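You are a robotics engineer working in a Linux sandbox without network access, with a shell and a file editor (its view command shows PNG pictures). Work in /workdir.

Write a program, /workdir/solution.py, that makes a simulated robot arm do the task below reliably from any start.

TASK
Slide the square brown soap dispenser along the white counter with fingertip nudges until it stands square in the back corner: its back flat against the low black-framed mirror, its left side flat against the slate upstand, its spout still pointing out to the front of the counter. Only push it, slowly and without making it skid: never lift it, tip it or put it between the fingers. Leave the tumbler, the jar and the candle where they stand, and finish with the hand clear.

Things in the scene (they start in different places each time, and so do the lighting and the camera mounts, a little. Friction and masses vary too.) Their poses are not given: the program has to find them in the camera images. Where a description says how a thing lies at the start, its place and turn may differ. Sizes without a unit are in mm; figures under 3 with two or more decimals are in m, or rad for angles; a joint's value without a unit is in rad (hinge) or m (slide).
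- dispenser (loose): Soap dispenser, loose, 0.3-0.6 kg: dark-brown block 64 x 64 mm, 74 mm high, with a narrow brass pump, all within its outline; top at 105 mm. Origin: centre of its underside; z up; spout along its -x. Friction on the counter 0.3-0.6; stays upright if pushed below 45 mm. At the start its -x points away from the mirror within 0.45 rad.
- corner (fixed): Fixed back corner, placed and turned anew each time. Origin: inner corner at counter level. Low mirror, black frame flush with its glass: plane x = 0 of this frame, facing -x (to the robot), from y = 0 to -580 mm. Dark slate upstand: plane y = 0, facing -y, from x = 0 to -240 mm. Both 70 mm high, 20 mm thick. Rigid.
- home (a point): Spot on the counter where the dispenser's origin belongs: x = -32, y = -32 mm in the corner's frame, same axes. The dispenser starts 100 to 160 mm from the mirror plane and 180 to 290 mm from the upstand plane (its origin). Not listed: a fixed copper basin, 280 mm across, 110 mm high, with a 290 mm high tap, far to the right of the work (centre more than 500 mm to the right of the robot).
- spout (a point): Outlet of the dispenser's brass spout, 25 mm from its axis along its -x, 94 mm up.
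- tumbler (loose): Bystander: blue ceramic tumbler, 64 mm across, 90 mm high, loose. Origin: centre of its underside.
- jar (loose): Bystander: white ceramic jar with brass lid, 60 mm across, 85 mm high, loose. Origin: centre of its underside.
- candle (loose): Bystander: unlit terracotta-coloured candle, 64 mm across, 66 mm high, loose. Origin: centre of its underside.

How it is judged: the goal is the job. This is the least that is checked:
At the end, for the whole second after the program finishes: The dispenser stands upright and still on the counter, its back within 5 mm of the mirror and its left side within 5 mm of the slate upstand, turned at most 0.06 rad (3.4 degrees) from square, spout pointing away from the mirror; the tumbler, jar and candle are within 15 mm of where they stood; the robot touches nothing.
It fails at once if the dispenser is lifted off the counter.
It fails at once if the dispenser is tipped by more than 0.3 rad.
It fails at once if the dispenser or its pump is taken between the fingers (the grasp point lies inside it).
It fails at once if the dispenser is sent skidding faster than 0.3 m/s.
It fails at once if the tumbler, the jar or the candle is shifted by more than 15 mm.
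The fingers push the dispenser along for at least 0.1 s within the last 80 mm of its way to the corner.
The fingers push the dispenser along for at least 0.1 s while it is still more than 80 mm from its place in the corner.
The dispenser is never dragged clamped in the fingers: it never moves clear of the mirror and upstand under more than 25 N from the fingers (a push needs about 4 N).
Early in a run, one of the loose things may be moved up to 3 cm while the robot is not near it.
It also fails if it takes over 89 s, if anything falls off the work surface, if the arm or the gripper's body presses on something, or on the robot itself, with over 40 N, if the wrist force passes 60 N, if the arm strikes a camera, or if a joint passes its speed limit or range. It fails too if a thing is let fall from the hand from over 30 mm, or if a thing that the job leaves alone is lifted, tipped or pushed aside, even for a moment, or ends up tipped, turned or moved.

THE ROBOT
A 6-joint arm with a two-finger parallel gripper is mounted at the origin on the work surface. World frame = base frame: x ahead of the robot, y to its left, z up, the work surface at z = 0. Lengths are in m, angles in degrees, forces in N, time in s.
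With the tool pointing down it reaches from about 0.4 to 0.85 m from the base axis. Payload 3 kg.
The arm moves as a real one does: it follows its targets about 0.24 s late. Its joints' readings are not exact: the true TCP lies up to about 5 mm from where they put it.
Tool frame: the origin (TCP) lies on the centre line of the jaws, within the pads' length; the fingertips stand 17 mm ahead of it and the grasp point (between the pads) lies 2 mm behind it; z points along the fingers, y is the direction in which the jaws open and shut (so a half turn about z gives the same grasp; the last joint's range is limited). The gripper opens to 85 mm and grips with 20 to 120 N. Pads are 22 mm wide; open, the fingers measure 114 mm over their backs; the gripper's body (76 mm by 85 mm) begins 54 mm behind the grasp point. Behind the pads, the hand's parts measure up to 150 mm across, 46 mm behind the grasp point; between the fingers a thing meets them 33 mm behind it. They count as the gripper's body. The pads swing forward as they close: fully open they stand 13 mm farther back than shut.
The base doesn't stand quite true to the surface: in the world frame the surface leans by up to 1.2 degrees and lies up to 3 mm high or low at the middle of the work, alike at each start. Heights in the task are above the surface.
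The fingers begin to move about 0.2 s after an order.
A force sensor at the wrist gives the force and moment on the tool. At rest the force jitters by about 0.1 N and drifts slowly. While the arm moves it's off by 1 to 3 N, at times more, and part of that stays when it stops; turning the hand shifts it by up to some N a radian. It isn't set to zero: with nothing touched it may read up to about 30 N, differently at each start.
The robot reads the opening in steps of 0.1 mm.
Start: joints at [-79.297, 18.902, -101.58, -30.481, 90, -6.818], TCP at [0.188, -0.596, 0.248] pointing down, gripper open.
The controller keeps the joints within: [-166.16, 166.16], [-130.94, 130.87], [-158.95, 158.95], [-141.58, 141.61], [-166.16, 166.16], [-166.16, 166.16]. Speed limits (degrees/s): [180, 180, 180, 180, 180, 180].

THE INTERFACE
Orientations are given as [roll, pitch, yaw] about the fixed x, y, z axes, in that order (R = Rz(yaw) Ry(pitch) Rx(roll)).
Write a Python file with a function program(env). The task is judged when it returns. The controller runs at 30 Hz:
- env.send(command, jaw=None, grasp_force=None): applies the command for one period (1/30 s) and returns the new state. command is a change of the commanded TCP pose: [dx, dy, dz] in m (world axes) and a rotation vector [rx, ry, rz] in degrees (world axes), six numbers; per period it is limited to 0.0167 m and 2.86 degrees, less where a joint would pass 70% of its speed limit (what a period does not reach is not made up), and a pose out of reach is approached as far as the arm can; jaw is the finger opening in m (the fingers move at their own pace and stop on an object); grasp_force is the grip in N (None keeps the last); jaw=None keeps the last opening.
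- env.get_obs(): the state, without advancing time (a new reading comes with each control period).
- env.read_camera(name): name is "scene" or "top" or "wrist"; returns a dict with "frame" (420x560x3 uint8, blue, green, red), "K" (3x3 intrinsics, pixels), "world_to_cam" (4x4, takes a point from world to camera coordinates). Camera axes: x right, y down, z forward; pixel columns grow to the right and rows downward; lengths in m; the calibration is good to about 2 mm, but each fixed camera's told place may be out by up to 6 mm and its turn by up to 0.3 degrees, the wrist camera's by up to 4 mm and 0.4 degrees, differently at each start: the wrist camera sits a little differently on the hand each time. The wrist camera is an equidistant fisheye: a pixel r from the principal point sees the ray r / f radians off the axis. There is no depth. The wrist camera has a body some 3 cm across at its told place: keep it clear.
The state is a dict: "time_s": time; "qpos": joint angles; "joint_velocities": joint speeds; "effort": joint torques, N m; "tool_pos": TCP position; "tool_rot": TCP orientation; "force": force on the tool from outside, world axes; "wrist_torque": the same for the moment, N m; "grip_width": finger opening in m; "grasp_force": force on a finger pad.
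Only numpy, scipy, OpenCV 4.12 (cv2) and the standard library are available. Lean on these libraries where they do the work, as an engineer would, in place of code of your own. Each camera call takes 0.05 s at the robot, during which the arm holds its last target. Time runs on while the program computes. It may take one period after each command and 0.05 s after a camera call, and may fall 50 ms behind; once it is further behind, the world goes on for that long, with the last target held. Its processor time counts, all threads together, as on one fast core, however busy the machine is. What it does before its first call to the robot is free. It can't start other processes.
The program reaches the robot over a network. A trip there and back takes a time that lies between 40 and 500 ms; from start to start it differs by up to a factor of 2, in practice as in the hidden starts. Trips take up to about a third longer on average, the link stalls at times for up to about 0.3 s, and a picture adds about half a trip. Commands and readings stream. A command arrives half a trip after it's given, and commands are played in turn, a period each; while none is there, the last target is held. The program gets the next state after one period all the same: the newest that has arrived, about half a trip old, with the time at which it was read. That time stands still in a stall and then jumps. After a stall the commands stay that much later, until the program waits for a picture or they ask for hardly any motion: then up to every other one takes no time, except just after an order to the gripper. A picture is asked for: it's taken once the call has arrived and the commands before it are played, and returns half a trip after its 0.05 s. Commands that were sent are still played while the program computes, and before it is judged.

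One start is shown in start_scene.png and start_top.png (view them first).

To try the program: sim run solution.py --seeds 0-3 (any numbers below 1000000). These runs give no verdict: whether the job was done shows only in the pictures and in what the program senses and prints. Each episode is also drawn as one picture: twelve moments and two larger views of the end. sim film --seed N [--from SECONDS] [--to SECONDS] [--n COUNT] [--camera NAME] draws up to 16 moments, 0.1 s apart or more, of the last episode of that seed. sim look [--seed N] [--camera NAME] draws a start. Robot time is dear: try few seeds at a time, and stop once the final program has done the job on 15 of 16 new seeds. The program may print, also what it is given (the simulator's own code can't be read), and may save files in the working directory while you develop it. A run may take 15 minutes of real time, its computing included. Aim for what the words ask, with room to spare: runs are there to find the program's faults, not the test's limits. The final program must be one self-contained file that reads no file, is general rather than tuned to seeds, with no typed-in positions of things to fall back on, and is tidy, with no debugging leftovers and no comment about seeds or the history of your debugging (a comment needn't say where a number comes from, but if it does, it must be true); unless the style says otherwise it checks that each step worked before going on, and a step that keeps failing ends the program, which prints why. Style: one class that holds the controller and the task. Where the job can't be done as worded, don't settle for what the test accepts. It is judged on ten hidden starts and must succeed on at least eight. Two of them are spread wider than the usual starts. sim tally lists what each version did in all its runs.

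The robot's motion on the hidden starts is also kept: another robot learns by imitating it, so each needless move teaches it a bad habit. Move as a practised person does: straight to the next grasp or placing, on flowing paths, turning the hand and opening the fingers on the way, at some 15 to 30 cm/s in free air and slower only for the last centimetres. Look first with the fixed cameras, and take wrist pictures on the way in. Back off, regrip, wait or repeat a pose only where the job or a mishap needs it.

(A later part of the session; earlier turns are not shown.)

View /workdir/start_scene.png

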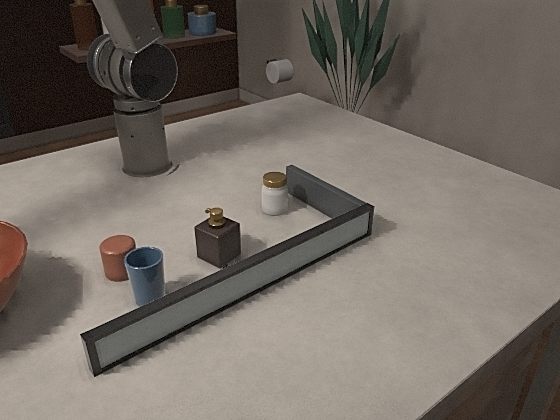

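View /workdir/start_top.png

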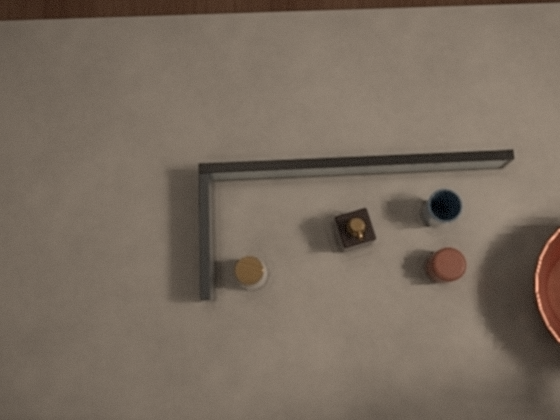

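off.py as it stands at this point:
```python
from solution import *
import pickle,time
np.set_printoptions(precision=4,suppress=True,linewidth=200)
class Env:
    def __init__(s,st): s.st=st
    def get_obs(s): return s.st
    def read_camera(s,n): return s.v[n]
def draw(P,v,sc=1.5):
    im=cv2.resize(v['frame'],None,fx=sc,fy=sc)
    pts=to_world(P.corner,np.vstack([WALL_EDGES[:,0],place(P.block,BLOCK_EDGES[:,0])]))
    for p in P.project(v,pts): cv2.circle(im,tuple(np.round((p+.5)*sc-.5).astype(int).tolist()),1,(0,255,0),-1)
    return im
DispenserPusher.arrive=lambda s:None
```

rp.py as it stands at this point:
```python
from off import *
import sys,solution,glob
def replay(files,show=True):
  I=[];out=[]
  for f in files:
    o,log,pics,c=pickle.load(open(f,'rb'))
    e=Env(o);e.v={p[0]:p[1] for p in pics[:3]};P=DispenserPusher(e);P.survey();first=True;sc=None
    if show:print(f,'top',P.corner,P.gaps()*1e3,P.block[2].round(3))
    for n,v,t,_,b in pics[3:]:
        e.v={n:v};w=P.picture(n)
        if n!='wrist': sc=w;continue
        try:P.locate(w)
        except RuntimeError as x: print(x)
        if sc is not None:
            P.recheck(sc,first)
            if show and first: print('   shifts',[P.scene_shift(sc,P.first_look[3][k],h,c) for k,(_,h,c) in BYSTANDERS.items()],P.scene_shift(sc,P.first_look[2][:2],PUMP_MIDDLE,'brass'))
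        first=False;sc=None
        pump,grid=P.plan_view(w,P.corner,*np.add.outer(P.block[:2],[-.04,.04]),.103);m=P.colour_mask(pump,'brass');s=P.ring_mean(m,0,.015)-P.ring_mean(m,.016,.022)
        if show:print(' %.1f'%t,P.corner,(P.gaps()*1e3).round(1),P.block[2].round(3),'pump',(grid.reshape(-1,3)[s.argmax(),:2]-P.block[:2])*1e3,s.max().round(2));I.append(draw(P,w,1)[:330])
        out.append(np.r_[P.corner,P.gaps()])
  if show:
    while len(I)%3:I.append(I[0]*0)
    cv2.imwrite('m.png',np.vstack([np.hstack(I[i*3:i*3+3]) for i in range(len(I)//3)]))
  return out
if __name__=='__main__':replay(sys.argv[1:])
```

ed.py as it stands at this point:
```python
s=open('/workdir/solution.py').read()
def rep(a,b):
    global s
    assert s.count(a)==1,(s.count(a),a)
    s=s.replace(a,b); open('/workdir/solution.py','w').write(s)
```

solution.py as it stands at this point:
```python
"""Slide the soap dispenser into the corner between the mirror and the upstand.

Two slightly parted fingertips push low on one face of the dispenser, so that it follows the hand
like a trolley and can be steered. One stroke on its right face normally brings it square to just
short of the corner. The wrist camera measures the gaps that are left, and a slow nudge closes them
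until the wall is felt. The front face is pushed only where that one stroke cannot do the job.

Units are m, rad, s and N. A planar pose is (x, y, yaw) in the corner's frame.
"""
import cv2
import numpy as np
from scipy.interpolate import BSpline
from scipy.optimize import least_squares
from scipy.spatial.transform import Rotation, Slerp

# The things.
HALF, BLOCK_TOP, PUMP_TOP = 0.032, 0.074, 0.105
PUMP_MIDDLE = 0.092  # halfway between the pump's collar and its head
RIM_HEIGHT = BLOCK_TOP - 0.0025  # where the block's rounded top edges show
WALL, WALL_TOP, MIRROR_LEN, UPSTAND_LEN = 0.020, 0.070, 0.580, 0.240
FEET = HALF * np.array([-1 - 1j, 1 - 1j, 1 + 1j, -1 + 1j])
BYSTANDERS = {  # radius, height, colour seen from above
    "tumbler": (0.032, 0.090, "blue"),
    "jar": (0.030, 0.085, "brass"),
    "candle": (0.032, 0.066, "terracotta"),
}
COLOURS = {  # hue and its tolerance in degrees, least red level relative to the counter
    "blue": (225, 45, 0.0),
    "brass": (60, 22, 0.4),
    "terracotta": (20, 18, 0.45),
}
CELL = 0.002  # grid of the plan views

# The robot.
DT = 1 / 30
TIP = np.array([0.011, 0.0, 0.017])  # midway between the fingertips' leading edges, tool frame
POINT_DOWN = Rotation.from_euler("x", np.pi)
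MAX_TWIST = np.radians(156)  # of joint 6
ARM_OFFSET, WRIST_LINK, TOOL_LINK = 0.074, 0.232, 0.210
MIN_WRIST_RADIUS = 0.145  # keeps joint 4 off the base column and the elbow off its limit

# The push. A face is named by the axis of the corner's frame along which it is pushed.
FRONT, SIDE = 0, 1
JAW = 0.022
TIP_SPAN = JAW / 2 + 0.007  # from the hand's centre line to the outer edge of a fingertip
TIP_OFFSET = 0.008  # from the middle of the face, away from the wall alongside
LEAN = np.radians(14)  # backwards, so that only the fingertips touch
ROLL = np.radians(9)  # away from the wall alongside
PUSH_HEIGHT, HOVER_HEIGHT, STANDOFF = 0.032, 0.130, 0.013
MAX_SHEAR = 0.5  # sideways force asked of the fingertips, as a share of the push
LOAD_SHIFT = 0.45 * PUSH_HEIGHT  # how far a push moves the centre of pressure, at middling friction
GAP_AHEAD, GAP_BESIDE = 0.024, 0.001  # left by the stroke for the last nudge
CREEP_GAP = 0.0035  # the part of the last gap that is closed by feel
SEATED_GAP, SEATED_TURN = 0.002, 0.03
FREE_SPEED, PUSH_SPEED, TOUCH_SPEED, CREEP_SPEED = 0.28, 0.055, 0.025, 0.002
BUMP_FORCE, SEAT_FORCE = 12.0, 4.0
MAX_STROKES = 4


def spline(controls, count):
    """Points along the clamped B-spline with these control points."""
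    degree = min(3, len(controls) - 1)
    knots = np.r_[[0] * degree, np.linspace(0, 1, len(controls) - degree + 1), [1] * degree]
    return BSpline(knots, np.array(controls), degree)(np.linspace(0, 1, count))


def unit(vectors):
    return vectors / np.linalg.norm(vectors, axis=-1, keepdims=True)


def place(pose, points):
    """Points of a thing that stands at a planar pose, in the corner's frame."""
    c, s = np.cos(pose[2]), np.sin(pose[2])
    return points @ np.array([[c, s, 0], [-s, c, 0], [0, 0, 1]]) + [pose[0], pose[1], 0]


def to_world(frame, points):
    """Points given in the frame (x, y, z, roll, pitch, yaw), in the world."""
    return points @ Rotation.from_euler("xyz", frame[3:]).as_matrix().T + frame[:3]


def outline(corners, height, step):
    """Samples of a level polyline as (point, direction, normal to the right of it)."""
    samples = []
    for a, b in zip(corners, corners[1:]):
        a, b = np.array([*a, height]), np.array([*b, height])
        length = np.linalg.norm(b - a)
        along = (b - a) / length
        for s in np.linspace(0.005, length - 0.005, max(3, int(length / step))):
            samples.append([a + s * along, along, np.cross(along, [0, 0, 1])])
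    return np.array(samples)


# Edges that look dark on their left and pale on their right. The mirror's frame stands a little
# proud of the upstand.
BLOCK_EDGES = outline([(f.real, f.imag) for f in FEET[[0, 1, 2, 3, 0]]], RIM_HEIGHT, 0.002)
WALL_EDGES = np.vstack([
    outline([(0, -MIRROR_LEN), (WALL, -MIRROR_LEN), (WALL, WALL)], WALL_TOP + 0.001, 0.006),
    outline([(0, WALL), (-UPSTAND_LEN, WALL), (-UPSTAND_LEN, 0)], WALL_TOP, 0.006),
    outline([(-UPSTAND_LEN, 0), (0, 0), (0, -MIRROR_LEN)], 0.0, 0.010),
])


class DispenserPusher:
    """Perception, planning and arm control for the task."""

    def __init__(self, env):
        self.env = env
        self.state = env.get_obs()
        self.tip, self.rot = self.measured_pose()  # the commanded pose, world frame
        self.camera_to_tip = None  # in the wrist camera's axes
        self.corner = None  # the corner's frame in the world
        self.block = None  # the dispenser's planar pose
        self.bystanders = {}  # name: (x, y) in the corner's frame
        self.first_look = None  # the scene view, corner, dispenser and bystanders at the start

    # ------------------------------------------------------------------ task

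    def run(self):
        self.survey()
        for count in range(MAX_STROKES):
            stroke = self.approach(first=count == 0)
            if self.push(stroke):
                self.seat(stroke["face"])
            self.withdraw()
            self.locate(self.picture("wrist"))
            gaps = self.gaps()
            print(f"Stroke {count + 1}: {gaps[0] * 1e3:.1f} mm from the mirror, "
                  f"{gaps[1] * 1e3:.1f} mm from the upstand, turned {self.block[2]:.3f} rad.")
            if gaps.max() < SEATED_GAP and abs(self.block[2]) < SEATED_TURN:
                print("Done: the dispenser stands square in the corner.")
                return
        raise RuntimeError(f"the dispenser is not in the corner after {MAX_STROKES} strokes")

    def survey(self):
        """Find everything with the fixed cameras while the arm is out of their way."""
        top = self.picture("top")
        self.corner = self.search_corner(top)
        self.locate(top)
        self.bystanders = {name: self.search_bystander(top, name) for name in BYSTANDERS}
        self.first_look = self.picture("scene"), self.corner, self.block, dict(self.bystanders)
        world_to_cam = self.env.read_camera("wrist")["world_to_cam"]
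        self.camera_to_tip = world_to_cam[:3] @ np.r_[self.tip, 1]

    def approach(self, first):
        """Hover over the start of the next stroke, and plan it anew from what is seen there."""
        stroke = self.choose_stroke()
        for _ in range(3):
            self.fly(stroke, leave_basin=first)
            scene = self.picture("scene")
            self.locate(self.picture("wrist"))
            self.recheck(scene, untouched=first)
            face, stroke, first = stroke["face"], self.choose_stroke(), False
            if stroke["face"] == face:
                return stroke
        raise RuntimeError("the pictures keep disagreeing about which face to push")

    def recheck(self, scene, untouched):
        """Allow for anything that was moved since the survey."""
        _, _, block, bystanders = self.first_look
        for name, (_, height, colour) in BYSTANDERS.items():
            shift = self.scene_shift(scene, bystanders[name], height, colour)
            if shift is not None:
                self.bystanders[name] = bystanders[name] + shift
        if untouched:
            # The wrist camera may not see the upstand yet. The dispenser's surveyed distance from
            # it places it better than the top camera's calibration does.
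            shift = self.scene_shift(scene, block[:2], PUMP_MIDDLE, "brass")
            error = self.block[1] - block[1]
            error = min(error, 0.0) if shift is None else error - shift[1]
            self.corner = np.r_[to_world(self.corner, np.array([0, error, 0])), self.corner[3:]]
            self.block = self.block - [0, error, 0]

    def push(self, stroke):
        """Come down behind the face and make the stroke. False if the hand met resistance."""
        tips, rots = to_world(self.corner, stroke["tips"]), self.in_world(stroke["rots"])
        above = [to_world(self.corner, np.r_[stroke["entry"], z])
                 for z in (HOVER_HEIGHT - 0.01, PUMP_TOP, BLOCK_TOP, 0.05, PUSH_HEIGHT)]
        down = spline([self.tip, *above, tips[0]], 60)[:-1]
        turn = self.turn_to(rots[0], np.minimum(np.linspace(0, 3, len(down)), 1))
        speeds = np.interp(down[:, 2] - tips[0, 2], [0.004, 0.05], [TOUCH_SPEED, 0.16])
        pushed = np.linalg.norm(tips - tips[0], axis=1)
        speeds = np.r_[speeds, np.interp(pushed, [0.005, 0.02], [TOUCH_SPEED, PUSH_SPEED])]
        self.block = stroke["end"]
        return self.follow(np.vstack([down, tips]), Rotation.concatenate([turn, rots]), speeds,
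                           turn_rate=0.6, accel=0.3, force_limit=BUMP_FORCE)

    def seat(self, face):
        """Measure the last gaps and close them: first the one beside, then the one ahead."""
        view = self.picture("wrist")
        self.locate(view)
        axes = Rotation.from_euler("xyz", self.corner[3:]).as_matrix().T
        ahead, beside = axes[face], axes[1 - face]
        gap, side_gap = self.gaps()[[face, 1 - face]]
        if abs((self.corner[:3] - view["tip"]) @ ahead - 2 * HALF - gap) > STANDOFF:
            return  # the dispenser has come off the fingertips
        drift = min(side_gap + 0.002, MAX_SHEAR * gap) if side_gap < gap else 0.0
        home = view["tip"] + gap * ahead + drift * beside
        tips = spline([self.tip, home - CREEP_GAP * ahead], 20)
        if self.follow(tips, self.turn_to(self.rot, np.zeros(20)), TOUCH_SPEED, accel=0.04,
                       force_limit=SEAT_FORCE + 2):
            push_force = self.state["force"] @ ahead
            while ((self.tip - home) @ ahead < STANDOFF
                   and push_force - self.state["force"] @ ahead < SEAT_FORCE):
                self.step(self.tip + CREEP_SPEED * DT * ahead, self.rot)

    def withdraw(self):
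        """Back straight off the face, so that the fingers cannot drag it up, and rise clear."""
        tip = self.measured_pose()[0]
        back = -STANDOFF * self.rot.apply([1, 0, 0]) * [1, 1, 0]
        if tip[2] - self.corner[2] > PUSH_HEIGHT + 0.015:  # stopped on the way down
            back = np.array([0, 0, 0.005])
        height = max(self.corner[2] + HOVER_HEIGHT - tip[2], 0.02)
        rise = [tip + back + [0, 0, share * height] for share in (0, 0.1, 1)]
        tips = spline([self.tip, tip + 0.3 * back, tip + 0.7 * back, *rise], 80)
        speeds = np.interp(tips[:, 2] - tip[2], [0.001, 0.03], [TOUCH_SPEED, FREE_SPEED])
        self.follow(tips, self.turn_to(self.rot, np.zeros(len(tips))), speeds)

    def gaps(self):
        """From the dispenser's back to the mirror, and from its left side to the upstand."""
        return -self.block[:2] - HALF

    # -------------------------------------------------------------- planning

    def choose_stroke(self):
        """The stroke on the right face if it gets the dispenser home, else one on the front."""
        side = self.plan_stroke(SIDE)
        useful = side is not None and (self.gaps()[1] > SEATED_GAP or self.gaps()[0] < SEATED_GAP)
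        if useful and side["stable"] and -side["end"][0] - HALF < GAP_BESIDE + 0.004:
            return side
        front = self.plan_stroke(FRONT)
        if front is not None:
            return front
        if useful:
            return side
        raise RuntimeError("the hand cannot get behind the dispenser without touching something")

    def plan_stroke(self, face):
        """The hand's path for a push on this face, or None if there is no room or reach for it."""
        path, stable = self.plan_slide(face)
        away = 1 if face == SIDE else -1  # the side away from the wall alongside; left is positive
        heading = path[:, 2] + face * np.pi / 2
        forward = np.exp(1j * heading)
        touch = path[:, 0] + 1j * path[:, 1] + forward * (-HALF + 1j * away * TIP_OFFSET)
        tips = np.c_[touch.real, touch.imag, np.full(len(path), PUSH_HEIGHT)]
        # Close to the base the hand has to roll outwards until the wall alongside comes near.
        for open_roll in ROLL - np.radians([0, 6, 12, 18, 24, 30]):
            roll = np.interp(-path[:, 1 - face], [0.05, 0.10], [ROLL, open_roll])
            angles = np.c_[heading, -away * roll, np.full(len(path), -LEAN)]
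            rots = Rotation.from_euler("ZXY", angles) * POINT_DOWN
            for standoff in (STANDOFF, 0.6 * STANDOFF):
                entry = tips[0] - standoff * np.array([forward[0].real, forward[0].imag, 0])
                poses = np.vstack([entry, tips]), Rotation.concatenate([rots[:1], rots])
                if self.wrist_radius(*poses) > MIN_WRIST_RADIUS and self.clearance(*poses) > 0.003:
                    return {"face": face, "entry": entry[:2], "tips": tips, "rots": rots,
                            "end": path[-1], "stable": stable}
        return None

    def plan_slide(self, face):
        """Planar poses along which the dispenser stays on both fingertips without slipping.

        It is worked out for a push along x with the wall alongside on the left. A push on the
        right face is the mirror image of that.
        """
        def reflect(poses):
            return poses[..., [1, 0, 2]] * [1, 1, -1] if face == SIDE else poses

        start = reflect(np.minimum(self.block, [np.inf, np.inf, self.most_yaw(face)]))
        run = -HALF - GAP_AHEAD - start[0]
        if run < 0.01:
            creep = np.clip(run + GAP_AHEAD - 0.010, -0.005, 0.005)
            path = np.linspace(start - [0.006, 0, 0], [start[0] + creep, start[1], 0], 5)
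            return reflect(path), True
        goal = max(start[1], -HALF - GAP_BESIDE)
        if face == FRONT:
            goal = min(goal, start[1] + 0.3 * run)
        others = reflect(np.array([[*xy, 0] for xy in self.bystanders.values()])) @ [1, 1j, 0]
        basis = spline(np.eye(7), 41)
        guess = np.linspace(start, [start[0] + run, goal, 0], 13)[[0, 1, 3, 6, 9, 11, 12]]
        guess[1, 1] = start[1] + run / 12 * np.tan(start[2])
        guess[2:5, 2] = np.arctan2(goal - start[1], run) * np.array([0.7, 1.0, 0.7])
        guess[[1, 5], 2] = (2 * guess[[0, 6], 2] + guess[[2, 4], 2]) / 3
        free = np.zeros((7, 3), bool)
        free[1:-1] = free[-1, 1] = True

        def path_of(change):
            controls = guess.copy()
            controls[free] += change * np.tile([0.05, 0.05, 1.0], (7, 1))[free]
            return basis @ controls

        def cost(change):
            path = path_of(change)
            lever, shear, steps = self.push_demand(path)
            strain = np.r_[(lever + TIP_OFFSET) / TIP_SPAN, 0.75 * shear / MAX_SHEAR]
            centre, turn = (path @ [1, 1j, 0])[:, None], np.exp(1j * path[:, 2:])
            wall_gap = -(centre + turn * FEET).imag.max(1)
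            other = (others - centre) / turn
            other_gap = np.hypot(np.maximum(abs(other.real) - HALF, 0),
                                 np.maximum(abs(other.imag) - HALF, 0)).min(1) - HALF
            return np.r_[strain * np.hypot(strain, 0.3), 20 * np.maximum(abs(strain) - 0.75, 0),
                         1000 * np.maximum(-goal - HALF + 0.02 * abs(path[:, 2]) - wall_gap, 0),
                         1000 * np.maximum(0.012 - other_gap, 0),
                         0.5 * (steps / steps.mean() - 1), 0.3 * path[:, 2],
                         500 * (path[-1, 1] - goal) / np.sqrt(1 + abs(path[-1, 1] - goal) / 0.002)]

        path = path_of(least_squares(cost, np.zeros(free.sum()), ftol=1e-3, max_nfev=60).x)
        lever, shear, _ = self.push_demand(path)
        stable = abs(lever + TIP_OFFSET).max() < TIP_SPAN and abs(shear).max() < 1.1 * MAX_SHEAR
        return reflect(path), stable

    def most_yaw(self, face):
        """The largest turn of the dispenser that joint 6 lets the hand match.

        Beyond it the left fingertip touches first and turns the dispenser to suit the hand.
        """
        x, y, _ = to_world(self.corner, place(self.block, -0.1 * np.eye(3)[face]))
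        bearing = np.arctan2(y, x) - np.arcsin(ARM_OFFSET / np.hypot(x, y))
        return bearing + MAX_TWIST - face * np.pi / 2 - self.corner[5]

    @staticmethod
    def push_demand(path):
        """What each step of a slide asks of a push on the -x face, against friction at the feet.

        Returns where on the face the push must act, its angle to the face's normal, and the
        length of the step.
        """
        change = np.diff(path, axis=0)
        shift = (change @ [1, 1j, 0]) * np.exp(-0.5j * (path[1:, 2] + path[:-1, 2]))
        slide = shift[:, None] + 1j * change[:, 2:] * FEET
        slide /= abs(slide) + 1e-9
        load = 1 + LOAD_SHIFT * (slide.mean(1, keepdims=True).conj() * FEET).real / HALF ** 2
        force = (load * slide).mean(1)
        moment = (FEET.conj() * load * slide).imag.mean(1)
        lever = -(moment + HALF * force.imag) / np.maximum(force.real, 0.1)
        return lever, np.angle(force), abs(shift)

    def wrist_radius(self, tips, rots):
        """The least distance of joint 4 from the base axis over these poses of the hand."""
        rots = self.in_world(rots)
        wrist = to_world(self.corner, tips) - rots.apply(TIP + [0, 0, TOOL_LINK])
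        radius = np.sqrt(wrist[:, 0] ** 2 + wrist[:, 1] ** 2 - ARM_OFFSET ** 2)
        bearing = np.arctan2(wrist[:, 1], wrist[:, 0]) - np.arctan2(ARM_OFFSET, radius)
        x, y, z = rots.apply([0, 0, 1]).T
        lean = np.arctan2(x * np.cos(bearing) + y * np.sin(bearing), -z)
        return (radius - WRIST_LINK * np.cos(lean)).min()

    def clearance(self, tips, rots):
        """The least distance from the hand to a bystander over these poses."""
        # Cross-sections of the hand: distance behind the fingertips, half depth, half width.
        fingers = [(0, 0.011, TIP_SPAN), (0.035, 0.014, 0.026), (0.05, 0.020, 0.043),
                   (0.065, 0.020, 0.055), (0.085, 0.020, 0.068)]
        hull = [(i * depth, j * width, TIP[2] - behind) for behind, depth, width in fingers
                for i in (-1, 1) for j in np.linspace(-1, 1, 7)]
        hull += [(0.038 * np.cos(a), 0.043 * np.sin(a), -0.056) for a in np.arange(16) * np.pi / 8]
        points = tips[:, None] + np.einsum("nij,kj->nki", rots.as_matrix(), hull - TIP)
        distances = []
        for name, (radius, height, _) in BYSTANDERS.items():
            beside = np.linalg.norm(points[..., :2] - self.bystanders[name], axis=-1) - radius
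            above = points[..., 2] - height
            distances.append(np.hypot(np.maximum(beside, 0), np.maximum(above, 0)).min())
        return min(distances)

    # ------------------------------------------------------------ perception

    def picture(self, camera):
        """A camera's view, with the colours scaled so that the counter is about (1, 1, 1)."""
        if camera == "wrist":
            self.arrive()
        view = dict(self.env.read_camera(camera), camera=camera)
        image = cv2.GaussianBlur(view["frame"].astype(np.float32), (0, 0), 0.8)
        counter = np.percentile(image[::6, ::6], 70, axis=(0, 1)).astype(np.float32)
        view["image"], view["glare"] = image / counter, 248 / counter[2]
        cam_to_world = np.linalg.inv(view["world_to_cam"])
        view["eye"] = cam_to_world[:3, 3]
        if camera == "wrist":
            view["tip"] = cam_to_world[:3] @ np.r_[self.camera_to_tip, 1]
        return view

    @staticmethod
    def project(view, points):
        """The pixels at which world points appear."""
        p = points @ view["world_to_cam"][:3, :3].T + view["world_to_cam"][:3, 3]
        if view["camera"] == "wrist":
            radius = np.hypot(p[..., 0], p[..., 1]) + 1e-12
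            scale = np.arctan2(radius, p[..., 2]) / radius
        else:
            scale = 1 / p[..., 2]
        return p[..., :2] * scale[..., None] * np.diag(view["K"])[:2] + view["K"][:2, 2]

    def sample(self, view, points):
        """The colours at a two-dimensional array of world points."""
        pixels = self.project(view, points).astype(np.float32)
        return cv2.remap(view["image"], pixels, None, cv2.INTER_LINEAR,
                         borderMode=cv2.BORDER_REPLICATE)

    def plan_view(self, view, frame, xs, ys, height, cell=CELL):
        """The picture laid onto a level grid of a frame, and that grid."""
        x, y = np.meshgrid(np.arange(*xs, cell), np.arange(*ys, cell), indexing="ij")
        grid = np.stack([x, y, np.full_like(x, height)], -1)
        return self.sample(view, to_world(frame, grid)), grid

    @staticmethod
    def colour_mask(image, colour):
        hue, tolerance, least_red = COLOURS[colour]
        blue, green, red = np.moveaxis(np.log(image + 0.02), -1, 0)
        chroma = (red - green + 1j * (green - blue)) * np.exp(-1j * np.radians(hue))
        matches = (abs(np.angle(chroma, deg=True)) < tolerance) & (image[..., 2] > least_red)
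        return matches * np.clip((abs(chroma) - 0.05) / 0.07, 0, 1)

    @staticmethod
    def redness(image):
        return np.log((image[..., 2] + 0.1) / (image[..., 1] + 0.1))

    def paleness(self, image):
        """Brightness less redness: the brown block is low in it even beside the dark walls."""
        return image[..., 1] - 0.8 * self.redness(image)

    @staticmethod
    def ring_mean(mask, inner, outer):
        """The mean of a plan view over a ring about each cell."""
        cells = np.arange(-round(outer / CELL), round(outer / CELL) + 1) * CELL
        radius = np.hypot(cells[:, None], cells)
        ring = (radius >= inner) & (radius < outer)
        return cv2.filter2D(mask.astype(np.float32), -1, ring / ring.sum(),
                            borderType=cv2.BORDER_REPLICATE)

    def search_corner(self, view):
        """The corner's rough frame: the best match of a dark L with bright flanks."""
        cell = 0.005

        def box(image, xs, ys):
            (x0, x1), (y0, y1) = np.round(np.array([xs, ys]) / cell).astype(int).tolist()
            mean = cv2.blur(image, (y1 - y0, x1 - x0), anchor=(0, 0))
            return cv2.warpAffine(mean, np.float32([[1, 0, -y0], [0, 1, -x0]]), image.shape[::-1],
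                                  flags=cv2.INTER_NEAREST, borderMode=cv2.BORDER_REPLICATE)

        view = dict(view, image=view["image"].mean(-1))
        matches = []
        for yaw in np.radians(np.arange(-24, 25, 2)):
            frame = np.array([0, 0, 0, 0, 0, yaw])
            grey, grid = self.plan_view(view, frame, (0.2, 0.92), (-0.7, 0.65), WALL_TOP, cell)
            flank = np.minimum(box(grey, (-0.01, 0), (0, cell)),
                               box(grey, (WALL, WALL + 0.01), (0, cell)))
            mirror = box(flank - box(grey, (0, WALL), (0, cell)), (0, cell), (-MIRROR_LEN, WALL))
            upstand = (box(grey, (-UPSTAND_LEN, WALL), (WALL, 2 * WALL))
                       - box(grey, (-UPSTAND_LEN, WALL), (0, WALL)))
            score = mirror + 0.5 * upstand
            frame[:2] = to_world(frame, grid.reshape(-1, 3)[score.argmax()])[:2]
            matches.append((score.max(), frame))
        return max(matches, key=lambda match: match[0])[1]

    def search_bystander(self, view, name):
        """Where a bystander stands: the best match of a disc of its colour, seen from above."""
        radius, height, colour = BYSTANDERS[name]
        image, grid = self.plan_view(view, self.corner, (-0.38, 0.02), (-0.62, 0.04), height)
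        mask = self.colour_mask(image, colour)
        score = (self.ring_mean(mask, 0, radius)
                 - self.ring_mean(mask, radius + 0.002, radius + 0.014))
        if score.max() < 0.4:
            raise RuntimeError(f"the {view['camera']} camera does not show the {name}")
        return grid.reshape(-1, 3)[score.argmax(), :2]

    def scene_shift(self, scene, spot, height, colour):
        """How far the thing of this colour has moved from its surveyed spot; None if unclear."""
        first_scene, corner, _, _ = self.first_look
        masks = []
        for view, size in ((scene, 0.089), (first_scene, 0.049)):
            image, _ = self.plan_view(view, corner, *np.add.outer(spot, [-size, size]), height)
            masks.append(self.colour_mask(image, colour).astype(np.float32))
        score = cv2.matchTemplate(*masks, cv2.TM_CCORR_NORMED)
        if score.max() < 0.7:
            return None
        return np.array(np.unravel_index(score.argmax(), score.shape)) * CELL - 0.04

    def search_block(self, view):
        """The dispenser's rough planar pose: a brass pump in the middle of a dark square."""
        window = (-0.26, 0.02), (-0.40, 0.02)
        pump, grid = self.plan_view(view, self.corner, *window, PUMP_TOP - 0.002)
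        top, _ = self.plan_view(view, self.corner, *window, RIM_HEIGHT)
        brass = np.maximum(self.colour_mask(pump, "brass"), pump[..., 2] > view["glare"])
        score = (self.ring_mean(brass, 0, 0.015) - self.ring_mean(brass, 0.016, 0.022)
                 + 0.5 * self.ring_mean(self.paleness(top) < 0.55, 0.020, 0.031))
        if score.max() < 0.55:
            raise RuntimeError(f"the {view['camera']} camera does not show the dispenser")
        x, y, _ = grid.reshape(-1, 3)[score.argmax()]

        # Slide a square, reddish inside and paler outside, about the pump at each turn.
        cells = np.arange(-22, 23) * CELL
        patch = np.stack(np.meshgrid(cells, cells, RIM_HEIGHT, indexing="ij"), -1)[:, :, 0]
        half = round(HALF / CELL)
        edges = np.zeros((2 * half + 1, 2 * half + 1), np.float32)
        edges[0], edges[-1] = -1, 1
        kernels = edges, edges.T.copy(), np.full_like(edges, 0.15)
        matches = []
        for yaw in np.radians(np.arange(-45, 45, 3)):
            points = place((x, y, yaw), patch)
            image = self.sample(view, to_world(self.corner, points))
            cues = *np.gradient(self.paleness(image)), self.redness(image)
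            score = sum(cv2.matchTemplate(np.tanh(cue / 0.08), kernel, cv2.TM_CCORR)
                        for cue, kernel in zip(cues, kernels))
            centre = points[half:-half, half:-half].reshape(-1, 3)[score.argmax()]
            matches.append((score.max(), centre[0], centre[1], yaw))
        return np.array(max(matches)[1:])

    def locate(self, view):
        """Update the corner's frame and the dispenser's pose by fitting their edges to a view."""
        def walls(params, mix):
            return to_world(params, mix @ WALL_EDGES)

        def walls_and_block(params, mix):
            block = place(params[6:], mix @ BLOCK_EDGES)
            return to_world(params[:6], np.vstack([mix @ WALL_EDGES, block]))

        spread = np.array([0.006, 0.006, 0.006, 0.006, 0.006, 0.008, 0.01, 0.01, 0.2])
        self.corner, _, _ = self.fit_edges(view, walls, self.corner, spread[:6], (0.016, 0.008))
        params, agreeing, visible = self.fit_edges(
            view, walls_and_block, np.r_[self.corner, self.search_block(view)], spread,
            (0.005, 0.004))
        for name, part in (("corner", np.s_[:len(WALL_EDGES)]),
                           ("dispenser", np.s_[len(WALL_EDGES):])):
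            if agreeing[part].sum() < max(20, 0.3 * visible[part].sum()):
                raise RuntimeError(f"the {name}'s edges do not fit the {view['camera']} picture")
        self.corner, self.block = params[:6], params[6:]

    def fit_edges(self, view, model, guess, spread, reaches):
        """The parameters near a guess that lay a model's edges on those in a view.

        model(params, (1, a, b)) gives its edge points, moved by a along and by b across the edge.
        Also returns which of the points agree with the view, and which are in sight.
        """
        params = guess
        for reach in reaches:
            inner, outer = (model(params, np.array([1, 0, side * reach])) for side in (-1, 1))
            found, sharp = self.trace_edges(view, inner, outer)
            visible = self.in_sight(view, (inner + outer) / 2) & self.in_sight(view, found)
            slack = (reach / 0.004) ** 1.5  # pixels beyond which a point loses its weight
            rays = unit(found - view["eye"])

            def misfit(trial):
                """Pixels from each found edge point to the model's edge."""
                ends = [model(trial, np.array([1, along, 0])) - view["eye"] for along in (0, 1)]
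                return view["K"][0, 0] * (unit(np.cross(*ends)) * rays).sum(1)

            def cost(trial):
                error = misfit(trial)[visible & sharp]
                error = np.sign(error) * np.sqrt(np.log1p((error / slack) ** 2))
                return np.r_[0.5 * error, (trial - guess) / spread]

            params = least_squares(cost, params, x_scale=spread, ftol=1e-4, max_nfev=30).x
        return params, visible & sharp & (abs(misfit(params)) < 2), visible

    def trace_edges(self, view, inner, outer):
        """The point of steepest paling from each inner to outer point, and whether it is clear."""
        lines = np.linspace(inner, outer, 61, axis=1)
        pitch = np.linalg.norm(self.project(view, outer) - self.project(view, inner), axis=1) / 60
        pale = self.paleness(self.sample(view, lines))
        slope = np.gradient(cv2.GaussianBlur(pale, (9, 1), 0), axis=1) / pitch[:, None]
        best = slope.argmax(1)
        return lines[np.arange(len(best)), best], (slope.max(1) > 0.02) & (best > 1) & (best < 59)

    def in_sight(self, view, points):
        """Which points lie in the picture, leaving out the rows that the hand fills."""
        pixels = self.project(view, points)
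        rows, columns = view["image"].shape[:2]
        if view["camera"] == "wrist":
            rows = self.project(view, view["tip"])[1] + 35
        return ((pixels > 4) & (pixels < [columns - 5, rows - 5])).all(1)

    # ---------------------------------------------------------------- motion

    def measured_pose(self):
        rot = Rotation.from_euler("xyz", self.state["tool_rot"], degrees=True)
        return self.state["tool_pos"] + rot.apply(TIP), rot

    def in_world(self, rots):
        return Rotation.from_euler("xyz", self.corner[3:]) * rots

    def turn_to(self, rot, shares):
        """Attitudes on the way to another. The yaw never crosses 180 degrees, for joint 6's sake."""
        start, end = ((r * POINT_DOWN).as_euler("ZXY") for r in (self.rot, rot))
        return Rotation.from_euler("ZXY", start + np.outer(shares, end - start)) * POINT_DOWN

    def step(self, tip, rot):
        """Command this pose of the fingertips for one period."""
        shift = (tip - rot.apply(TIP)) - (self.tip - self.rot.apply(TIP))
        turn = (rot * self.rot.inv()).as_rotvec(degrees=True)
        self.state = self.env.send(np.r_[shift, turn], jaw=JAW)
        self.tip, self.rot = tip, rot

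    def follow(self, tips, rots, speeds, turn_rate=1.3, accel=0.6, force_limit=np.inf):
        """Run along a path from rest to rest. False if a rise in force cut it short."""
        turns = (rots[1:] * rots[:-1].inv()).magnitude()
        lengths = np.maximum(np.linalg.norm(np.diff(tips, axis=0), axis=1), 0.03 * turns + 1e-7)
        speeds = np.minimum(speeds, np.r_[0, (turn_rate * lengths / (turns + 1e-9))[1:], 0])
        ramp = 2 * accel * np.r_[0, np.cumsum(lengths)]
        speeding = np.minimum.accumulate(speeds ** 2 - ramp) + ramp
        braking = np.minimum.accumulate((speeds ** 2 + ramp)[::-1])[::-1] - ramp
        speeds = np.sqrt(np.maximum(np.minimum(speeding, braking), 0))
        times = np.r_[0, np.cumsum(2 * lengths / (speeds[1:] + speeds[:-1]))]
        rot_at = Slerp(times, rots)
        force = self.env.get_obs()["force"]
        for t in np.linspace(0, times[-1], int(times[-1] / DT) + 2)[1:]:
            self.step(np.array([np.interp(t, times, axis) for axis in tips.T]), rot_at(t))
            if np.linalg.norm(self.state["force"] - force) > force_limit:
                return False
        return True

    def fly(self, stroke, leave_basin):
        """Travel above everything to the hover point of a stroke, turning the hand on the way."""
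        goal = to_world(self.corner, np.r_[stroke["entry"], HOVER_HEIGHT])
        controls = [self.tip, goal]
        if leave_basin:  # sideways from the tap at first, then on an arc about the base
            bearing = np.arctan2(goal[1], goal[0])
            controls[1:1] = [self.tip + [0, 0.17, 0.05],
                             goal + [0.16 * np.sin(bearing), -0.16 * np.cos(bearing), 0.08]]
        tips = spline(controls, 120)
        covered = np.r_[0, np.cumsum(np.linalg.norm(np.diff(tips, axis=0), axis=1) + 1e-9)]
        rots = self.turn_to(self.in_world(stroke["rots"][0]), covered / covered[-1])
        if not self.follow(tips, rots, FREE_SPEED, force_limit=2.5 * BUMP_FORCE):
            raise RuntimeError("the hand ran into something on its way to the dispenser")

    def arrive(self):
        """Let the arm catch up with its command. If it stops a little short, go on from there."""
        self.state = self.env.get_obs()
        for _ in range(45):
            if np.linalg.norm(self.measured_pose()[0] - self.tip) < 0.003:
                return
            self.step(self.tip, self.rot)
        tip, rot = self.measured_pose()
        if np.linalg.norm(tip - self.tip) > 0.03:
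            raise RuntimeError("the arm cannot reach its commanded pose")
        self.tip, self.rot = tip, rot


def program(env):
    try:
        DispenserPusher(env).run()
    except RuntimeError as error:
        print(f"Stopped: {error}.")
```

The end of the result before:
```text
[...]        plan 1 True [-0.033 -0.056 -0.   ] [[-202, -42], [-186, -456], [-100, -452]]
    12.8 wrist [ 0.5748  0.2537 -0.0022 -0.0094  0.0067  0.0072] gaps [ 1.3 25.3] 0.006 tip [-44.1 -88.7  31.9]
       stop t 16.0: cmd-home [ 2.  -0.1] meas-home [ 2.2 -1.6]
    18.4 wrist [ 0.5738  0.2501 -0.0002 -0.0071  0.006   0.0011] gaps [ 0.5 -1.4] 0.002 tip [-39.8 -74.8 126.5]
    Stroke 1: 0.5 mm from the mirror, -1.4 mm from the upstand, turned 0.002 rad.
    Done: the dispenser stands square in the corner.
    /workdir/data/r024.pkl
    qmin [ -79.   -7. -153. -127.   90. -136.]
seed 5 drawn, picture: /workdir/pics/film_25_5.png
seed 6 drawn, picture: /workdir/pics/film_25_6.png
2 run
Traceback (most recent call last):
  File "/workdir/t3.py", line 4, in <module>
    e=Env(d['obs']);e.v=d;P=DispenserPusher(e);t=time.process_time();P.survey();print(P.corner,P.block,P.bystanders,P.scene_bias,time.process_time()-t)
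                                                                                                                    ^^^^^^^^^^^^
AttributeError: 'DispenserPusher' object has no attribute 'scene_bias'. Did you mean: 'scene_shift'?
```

```bash
cd /workdir; python3 - <<'E'
from off import *
o,log,pics,c=pickle.load(open('data/r018.pkl','rb'))
e=Env(o);e.v={p[0]:p[1] for p in pics[:3]};P=DispenserPusher(e);P.survey()
P.corner=np.array([ 0.5637,0.2896,-0.0059,-0.0094,0.0128,-0.0233]);e.v={'wrist':pics[5][1]};v=P.picture('wrist')
print(P.search_block(v),v['glare'])
pump,grid=P.plan_view(v,P.corner,(-.26,.02),(-.4,.02),.103);top,_=P.plan_view(v,P.corner,(-.26,.02),(-.4,.02),RIM_HEIGHT)
b=np.maximum(P.colour_mask(pump,'brass'),pump[...,2]>v['glare'])
s=P.ring_mean(b,0,.015)-P.ring_mean(b,.016,.022)+.5*P.ring_mean(P.paleness(top)<.55,.02,.031);print(s.max(),grid.reshape(-1,3)[s.argmax()])
g=lambda a:np.dstack([a]*3)
cv2.imwrite('m.png',cv2.resize(np.clip(np.vstack([np.hstack([pump*.7,g(b)]),np.hstack([g(s),g(P.redness(top)*3+.5)])])*255,0,255).astype(np.uint8),None,fx=3,fy=3))
E
```

View /workdir/m.png

```text
[-0.044 -0.058  0.   ] 1.7275938
0.80565524 [-0.042 -0.056  0.103]
```

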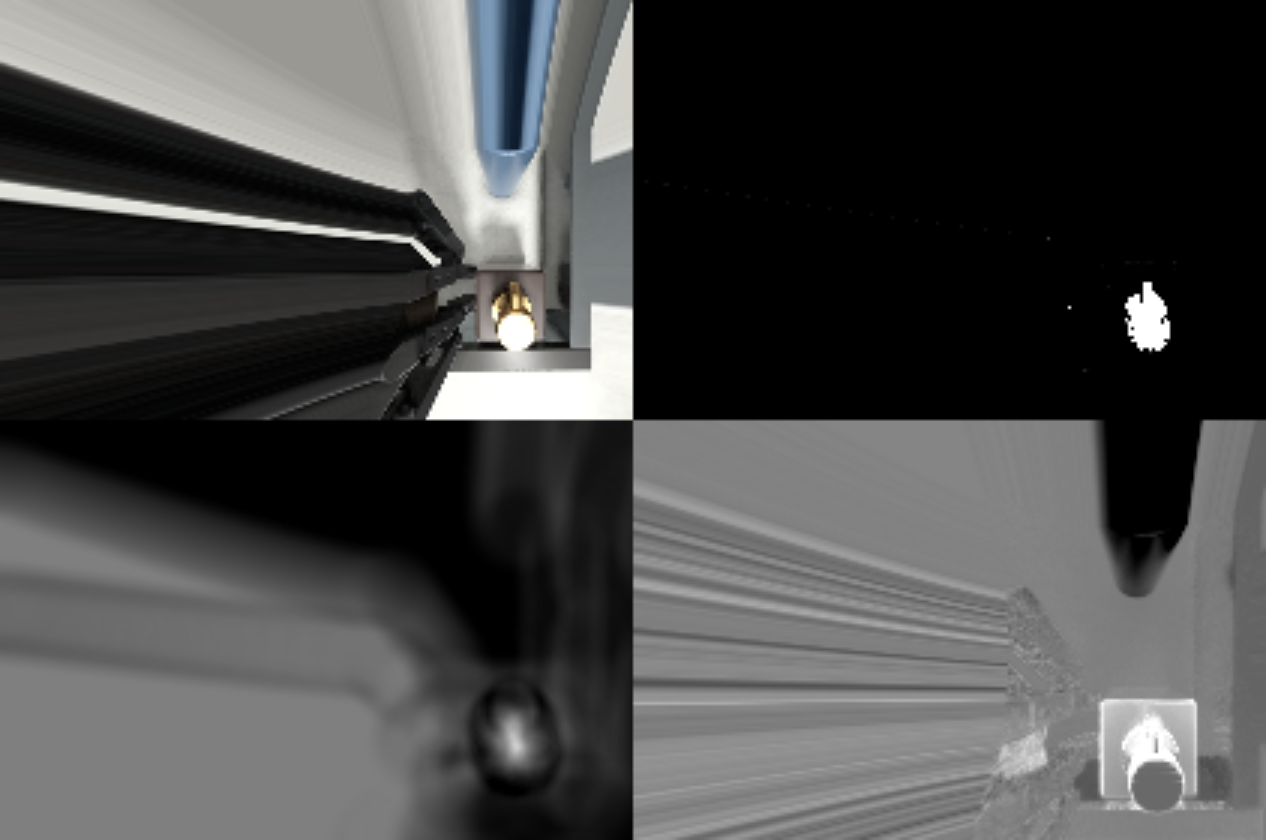

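```bash
cd /workdir; cat > tr.py <<'E'
from rp import *
f=DispenserPusher.fit_edges
def g(s,v,m,guess,*a):
    r=f(s,v,m,guess,*a);print('      ',guess,'->',r[0],[x.sum() for x in np.split(r[1][len(WALL_EDGES):],4)]);return r
DispenserPusher.fit_edges=g
replay(['data/r018.pkl'])
E
python3 tr.py
```

```text
       [ 0.5655  0.2904  0.      0.      0.     -0.0349] -> [ 0.5616  0.2884 -0.0015 -0.0008  0.0002 -0.0293] [np.int64(0), np.int64(0), np.int64(0), np.int64(0)]
       [ 0.5616  0.2884 -0.0015 -0.0008  0.0002 -0.0293 -0.1104 -0.2375 -0.2094] -> [ 0.56    0.2893 -0.0048 -0.003   0.006  -0.0241 -0.111  -0.2379 -0.2022] [np.int64(32), np.int64(32), np.int64(32), np.int64(32)]
data/r018.pkl top [ 0.56    0.2893 -0.0048 -0.003   0.006  -0.0241] [ 79.0181 205.8895] -0.202
       [ 0.56    0.2893 -0.0048 -0.003   0.006  -0.0241] -> [ 0.5599  0.2894 -0.0035 -0.0044  0.0062 -0.0213] [np.int64(0), np.int64(0), np.int64(0), np.int64(0)]
       [ 0.5599  0.2894 -0.0035 -0.0044  0.0062 -0.0213 -0.112  -0.238  -0.2094] -> [ 0.5593  0.2893 -0.0041 -0.0064  0.0068 -0.0183 -0.1124 -0.2382 -0.2084] [np.int64(32), np.int64(32), np.int64(32), np.int64(32)]
   shifts [array([0., 0.]), array([0., 0.]), array([-0.002,  0.   ])] [0. 0.]
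 5.0 [ 0.5593  0.289  -0.0041 -0.0064  0.0068 -0.0183] [ 80.4 205.9] -0.208 pump [0. 0.] 0.82
       [ 0.5593  0.289  -0.0041 -0.0064  0.0068 -0.0183] -> [ 0.5599  0.2881 -0.0023 -0.0067  0.0081 -0.0197] [np.int64(0), np.int64(0), np.int64(0), np.int64(0)]
       [ 0.5599  0.2881 -0.0023 -0.0067  0.0081 -0.0197 -0.054  -0.056   0.    ] -> [ 0.5637  0.2896 -0.0059 -0.0094  0.0128 -0.0233 -0.0565 -0.0578  0.0017] [np.int64(21), np.int64(13), np.int64(31), np.int64(16)]
 11.4 [ 0.5637  0.2896 -0.0059 -0.0094  0.0128 -0.0233] [24.5 25.8] 0.002 pump [-2. -2.] 0.52
       [ 0.5637  0.2896 -0.0059 -0.0094  0.0128 -0.0233] -> [ 0.5623  0.2868 -0.0048 -0.0097  0.0136 -0.0249] [np.int64(0), np.int64(0), np.int64(0), np.int64(0)]
       [ 0.5623  0.2868 -0.0048 -0.0097  0.0136 -0.0249 -0.03   -0.032   0.    ] -> [ 0.562   0.2861 -0.0039 -0.0089  0.014  -0.0286 -0.0318 -0.0305 -0.0037] [np.int64(32), np.int64(4), np.int64(32), np.int64(30)]
 17.1 [ 0.562   0.2861 -0.0039 -0.0089  0.014  -0.0286] [-0.2 -1.5] -0.004 pump [-2. -2.] 0.72
```

```bash
cd /workdir; python3 - <<'E'
import ed
from ed import rep
def between(a,b): 
    s=ed.s; i=s.index(a); return s[i:s.index(b,i)]
rep("np.full_like(edges, 0.15)","np.full_like(edges, 0.3)")
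rep("self.paleness(image)), self.redness(image)","self.paleness(image)), 1.5 * self.redness(image)")
rep("""        self.corner, _, _ = self.fit_edges(view, walls, self.corner, spread[:6], (0.016, 0.008))
""","""        self.corner = self.fit_edges(view, walls, self.corner, spread[:6], (0.016, 0.008, 0.005))[0]
""")
rep("""        score = (self.ring_mean(brass, 0, 0.015) - self.ring_mean(brass, 0.016, 0.022)
                 + 0.5 * self.ring_mean(self.paleness(top) < 0.55, 0.020, 0.031))
        if score.max() < 0.55:""","""        score = self.ring_mean(brass, 0, 0.015) - self.ring_mean(brass, 0.016, 0.022)
        score *= 0.5 + 0.5 * self.ring_mean(self.paleness(top) < 0.55, 0.020, 0.031)
        if score.max() < 0.25:""")
rep(between("    def wrist_radius","    def clearance"),'''    def reachable(self, tips, rots):
        """Whether the arm can fold enough for these poses of the hand."""
        rots = self.in_world(rots)
        wrist = to_world(self.corner, tips) - rots.apply(TIP + [0, 0, TOOL_LINK])
        radius = np.sqrt(wrist[:, 0] ** 2 + wrist[:, 1] ** 2 - ARM_OFFSET ** 2)
        bearing = np.arctan2(wrist[:, 1], wrist[:, 0]) - np.arctan2(ARM_OFFSET, radius)
        x, y, z = rots.apply([0, 0, 1]).T
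        lean = np.arctan2(x * np.cos(bearing) + y * np.sin(bearing), -z)
        # Joint 4 as seen from the shoulder, in the arm's plane.
        out = radius - WRIST_LINK * np.cos(lean)
        up = wrist[:, 2] - WRIST_LINK * np.sin(lean) - SHOULDER_HEIGHT
        span = np.hypot(out, up)
        cosine = (FOREARM ** 2 + span ** 2 - UPPER_ARM ** 2) / (2 * FOREARM * span)
        bend = np.arccos(np.clip(cosine, -1, 1)) - np.arctan2(up, out) + lean
        return out.min() > MIN_WRIST_RADIUS and bend.max() < MAX_BEND

''')
rep("self.wrist_radius(*poses) > MIN_WRIST_RADIUS","self.reachable(*poses)")
rep("MAX_TWIST = np.radians(156)  # of joint 6\n","MAX_BEND, MAX_TWIST = np.radians([137, 156])  # of joints 4 and 6\nSHOULDER_HEIGHT, UPPER_ARM, FOREARM = 0.2755, 0.362, 0.315\n")
E
export OMP_NUM_THREADS=1 OPENBLAS_NUM_THREADS=1; python3 rp.py data/r00[89].pkl data/r01[0189].pkl data/r02[02345].pkl | grep -v shifts | sed 's/\[ 0.[5-7][^]]*\]//;s/pump.*//' | paste -s | sed 's/data/\n/g'
cat > mc.py <<'E'
from off import *
import sys,collections
o=pickle.load(open('data/r018.pkl','rb'))[0];P=DispenserPusher(Env(o));r=np.random.default_rng(0);U=r.uniform;C=collections.Counter();n=0
while n<300:
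    P.corner=np.array([U(.53,.70),U(.16,.30),-.005,-.008,.01,U(-.18,.18)]);P.block=np.array([U(-.16,-.1),U(-.29,-.18),U(-.45,.45)])
    if to_world(P.corner,np.r_[P.block[:2],0])[0]<.43:continue
    sp=[np.array([U(-.205,-.17),U(-.072,-.042)]),np.array([U(-.105,-.08),U(-.456,-.428)]),np.array([U(-.2,-.18),U(-.456,-.428)])]
    k=r.integers(4);a=U(0,6.3);d=U(.015,.03)*np.array([np.cos(a),np.sin(a)])
    if k==3:P.block[:2]+=d
    else:sp[k]+=d
    P.bystanders=dict(zip(r.permutation(list(BYSTANDERS)).tolist(),sp));n+=1
    try:s=P.choose_stroke();key=(s['face'],bool(s['stable']),bool(s['end'][0]>-.037))
    except RuntimeError:key='none'
    C[key]+=1
    if key!=(1,True,True):
        p,_=P.plan_slide(1);l,sh,_=P.push_demand(p[:,[1,0,2]]*[1,1,-1])
        f=P.clearance;P.clearance=lambda *a:1;ok=P.plan_stroke(1) is not None;del P.clearance
        print(key,'reach',ok,to_world(P.corner,np.r_[P.block[:2],0])[:2].round(2),P.block.round(3),{k[0]:(v*1e3).round() for k,v in P.bystanders.items()},'%.0f %.2f %.2f %.3f'%(l.min()*1e3,sh.min(),sh.max(),p[-1,0]))
print(C)
E
python3 mc.py
```

```text

/r008.pkl top  [ 94.4866 154.121 ] -0.46	 5.0  [ 95.3 154.1] -0.456 	 10.9  [ 9.5 25. ] 0.003 	 16.1  [ 0.1 -1.8] 0.004 	
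/r009.pkl top  [ 82.9392 244.5392] 0.006	 5.0  [ 84.1 244.5] 0.009 	 12.3  [10.9 29.6] -0.002 	 17.3  [-0.8 -1.9] 0.006 	
/r010.pkl top  [110.8825 185.1915] -0.315	 5.6  [111.4 185.2] -0.324 	 12.6  [ 8.5 21. ] 0.005 	 18.4  [-0.9 -2.3] -0.0 	
/r011.pkl top  [ 93.7349 254.658 ] 0.032	 4.8  [ 94.7 254.7] 0.026 	 12.5  [ 9.1 13.4] 0.012 	 15.0  [ 8.5 12.1] 0.009 	 17.6  [ 8.6 12.3] 0.005 	 20.3  [ 8.7 12.4] 0.006 	 27.2  [ 0.2 12.8] -0.004 	 29.6  [ 0.5 12.9] -0.001 	 32.5  [ 0.6 13.5] 0.005 	 37.6  [-1.  -1.9] 0.007 	
/r018.pkl top  [ 79.1168 205.8649] -0.2	 5.0  [ 80.7 205.9] -0.208 	 11.4  [24.6 25.8] 0.001 	 17.1  [-0.1 -1.5] -0.003 	
/r019.pkl top  [ 74.0929 197.4653] -0.015	 4.8  [ 75.9 197.5] -0.032 	 11.2  [ 9.9 23.6] 0.003 	 16.7  [ 0.4 -1.6] -0.001 	
/r020.pkl top  [124.3969 146.6256] -0.233	 5.8  [125.9 146.6] -0.251 	 12.6  [ 9.7 19.5] -0.018 	 19.9  [ 3.9 -1.6] 0.003 	 22.4  [ 3.3 -1.8] -0.007 	 25.1  [ 3.2 -1.7] -0.007 	 31.6  [-0.5 -1.9] -0.003 	
/r022.pkl top  [125.0506 209.1145] -0.39	 5.0  [126.2 209.1] -0.398 	 12.0  [ 7.1 26.4] 0.005 	 17.8  [-0.6 -2. ] 0.003 	
/r023.pkl top  [120.289  204.6967] -0.224	 5.6  [122.1 204.7] -0.227 	 12.9  [ 9.3 25.4] 0.003 	 19.5  [ 0.3 -1.7] 0.005 	
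/r024.pkl top  [ 85.7525 243.8904] 0.308	 5.1  [ 87.8 243.9] 0.302 	 12.7  [ 1.5 25.1] 0.007 	 18.4  [ 0.6 -1.4] 0.002 	
/r025.pkl top  [124.3969 146.6256] -0.233	 5.8  [125.7 146.6] -0.252 	 12.6  [ 6.4 20.3] -0.014 	 19.7  [ 0.3 -2.2] -0.001 
(0, True, False) reach True [0.58 0.05] [-0.138 -0.18   0.302] {'j': array([-180.,  -70.]), 't': array([ -82., -433.]), 'c': array([-176., -434.])} -28 -0.50 0.55 -0.037
Counter({(1, True, True): 299, (0, True, False): 1})
```

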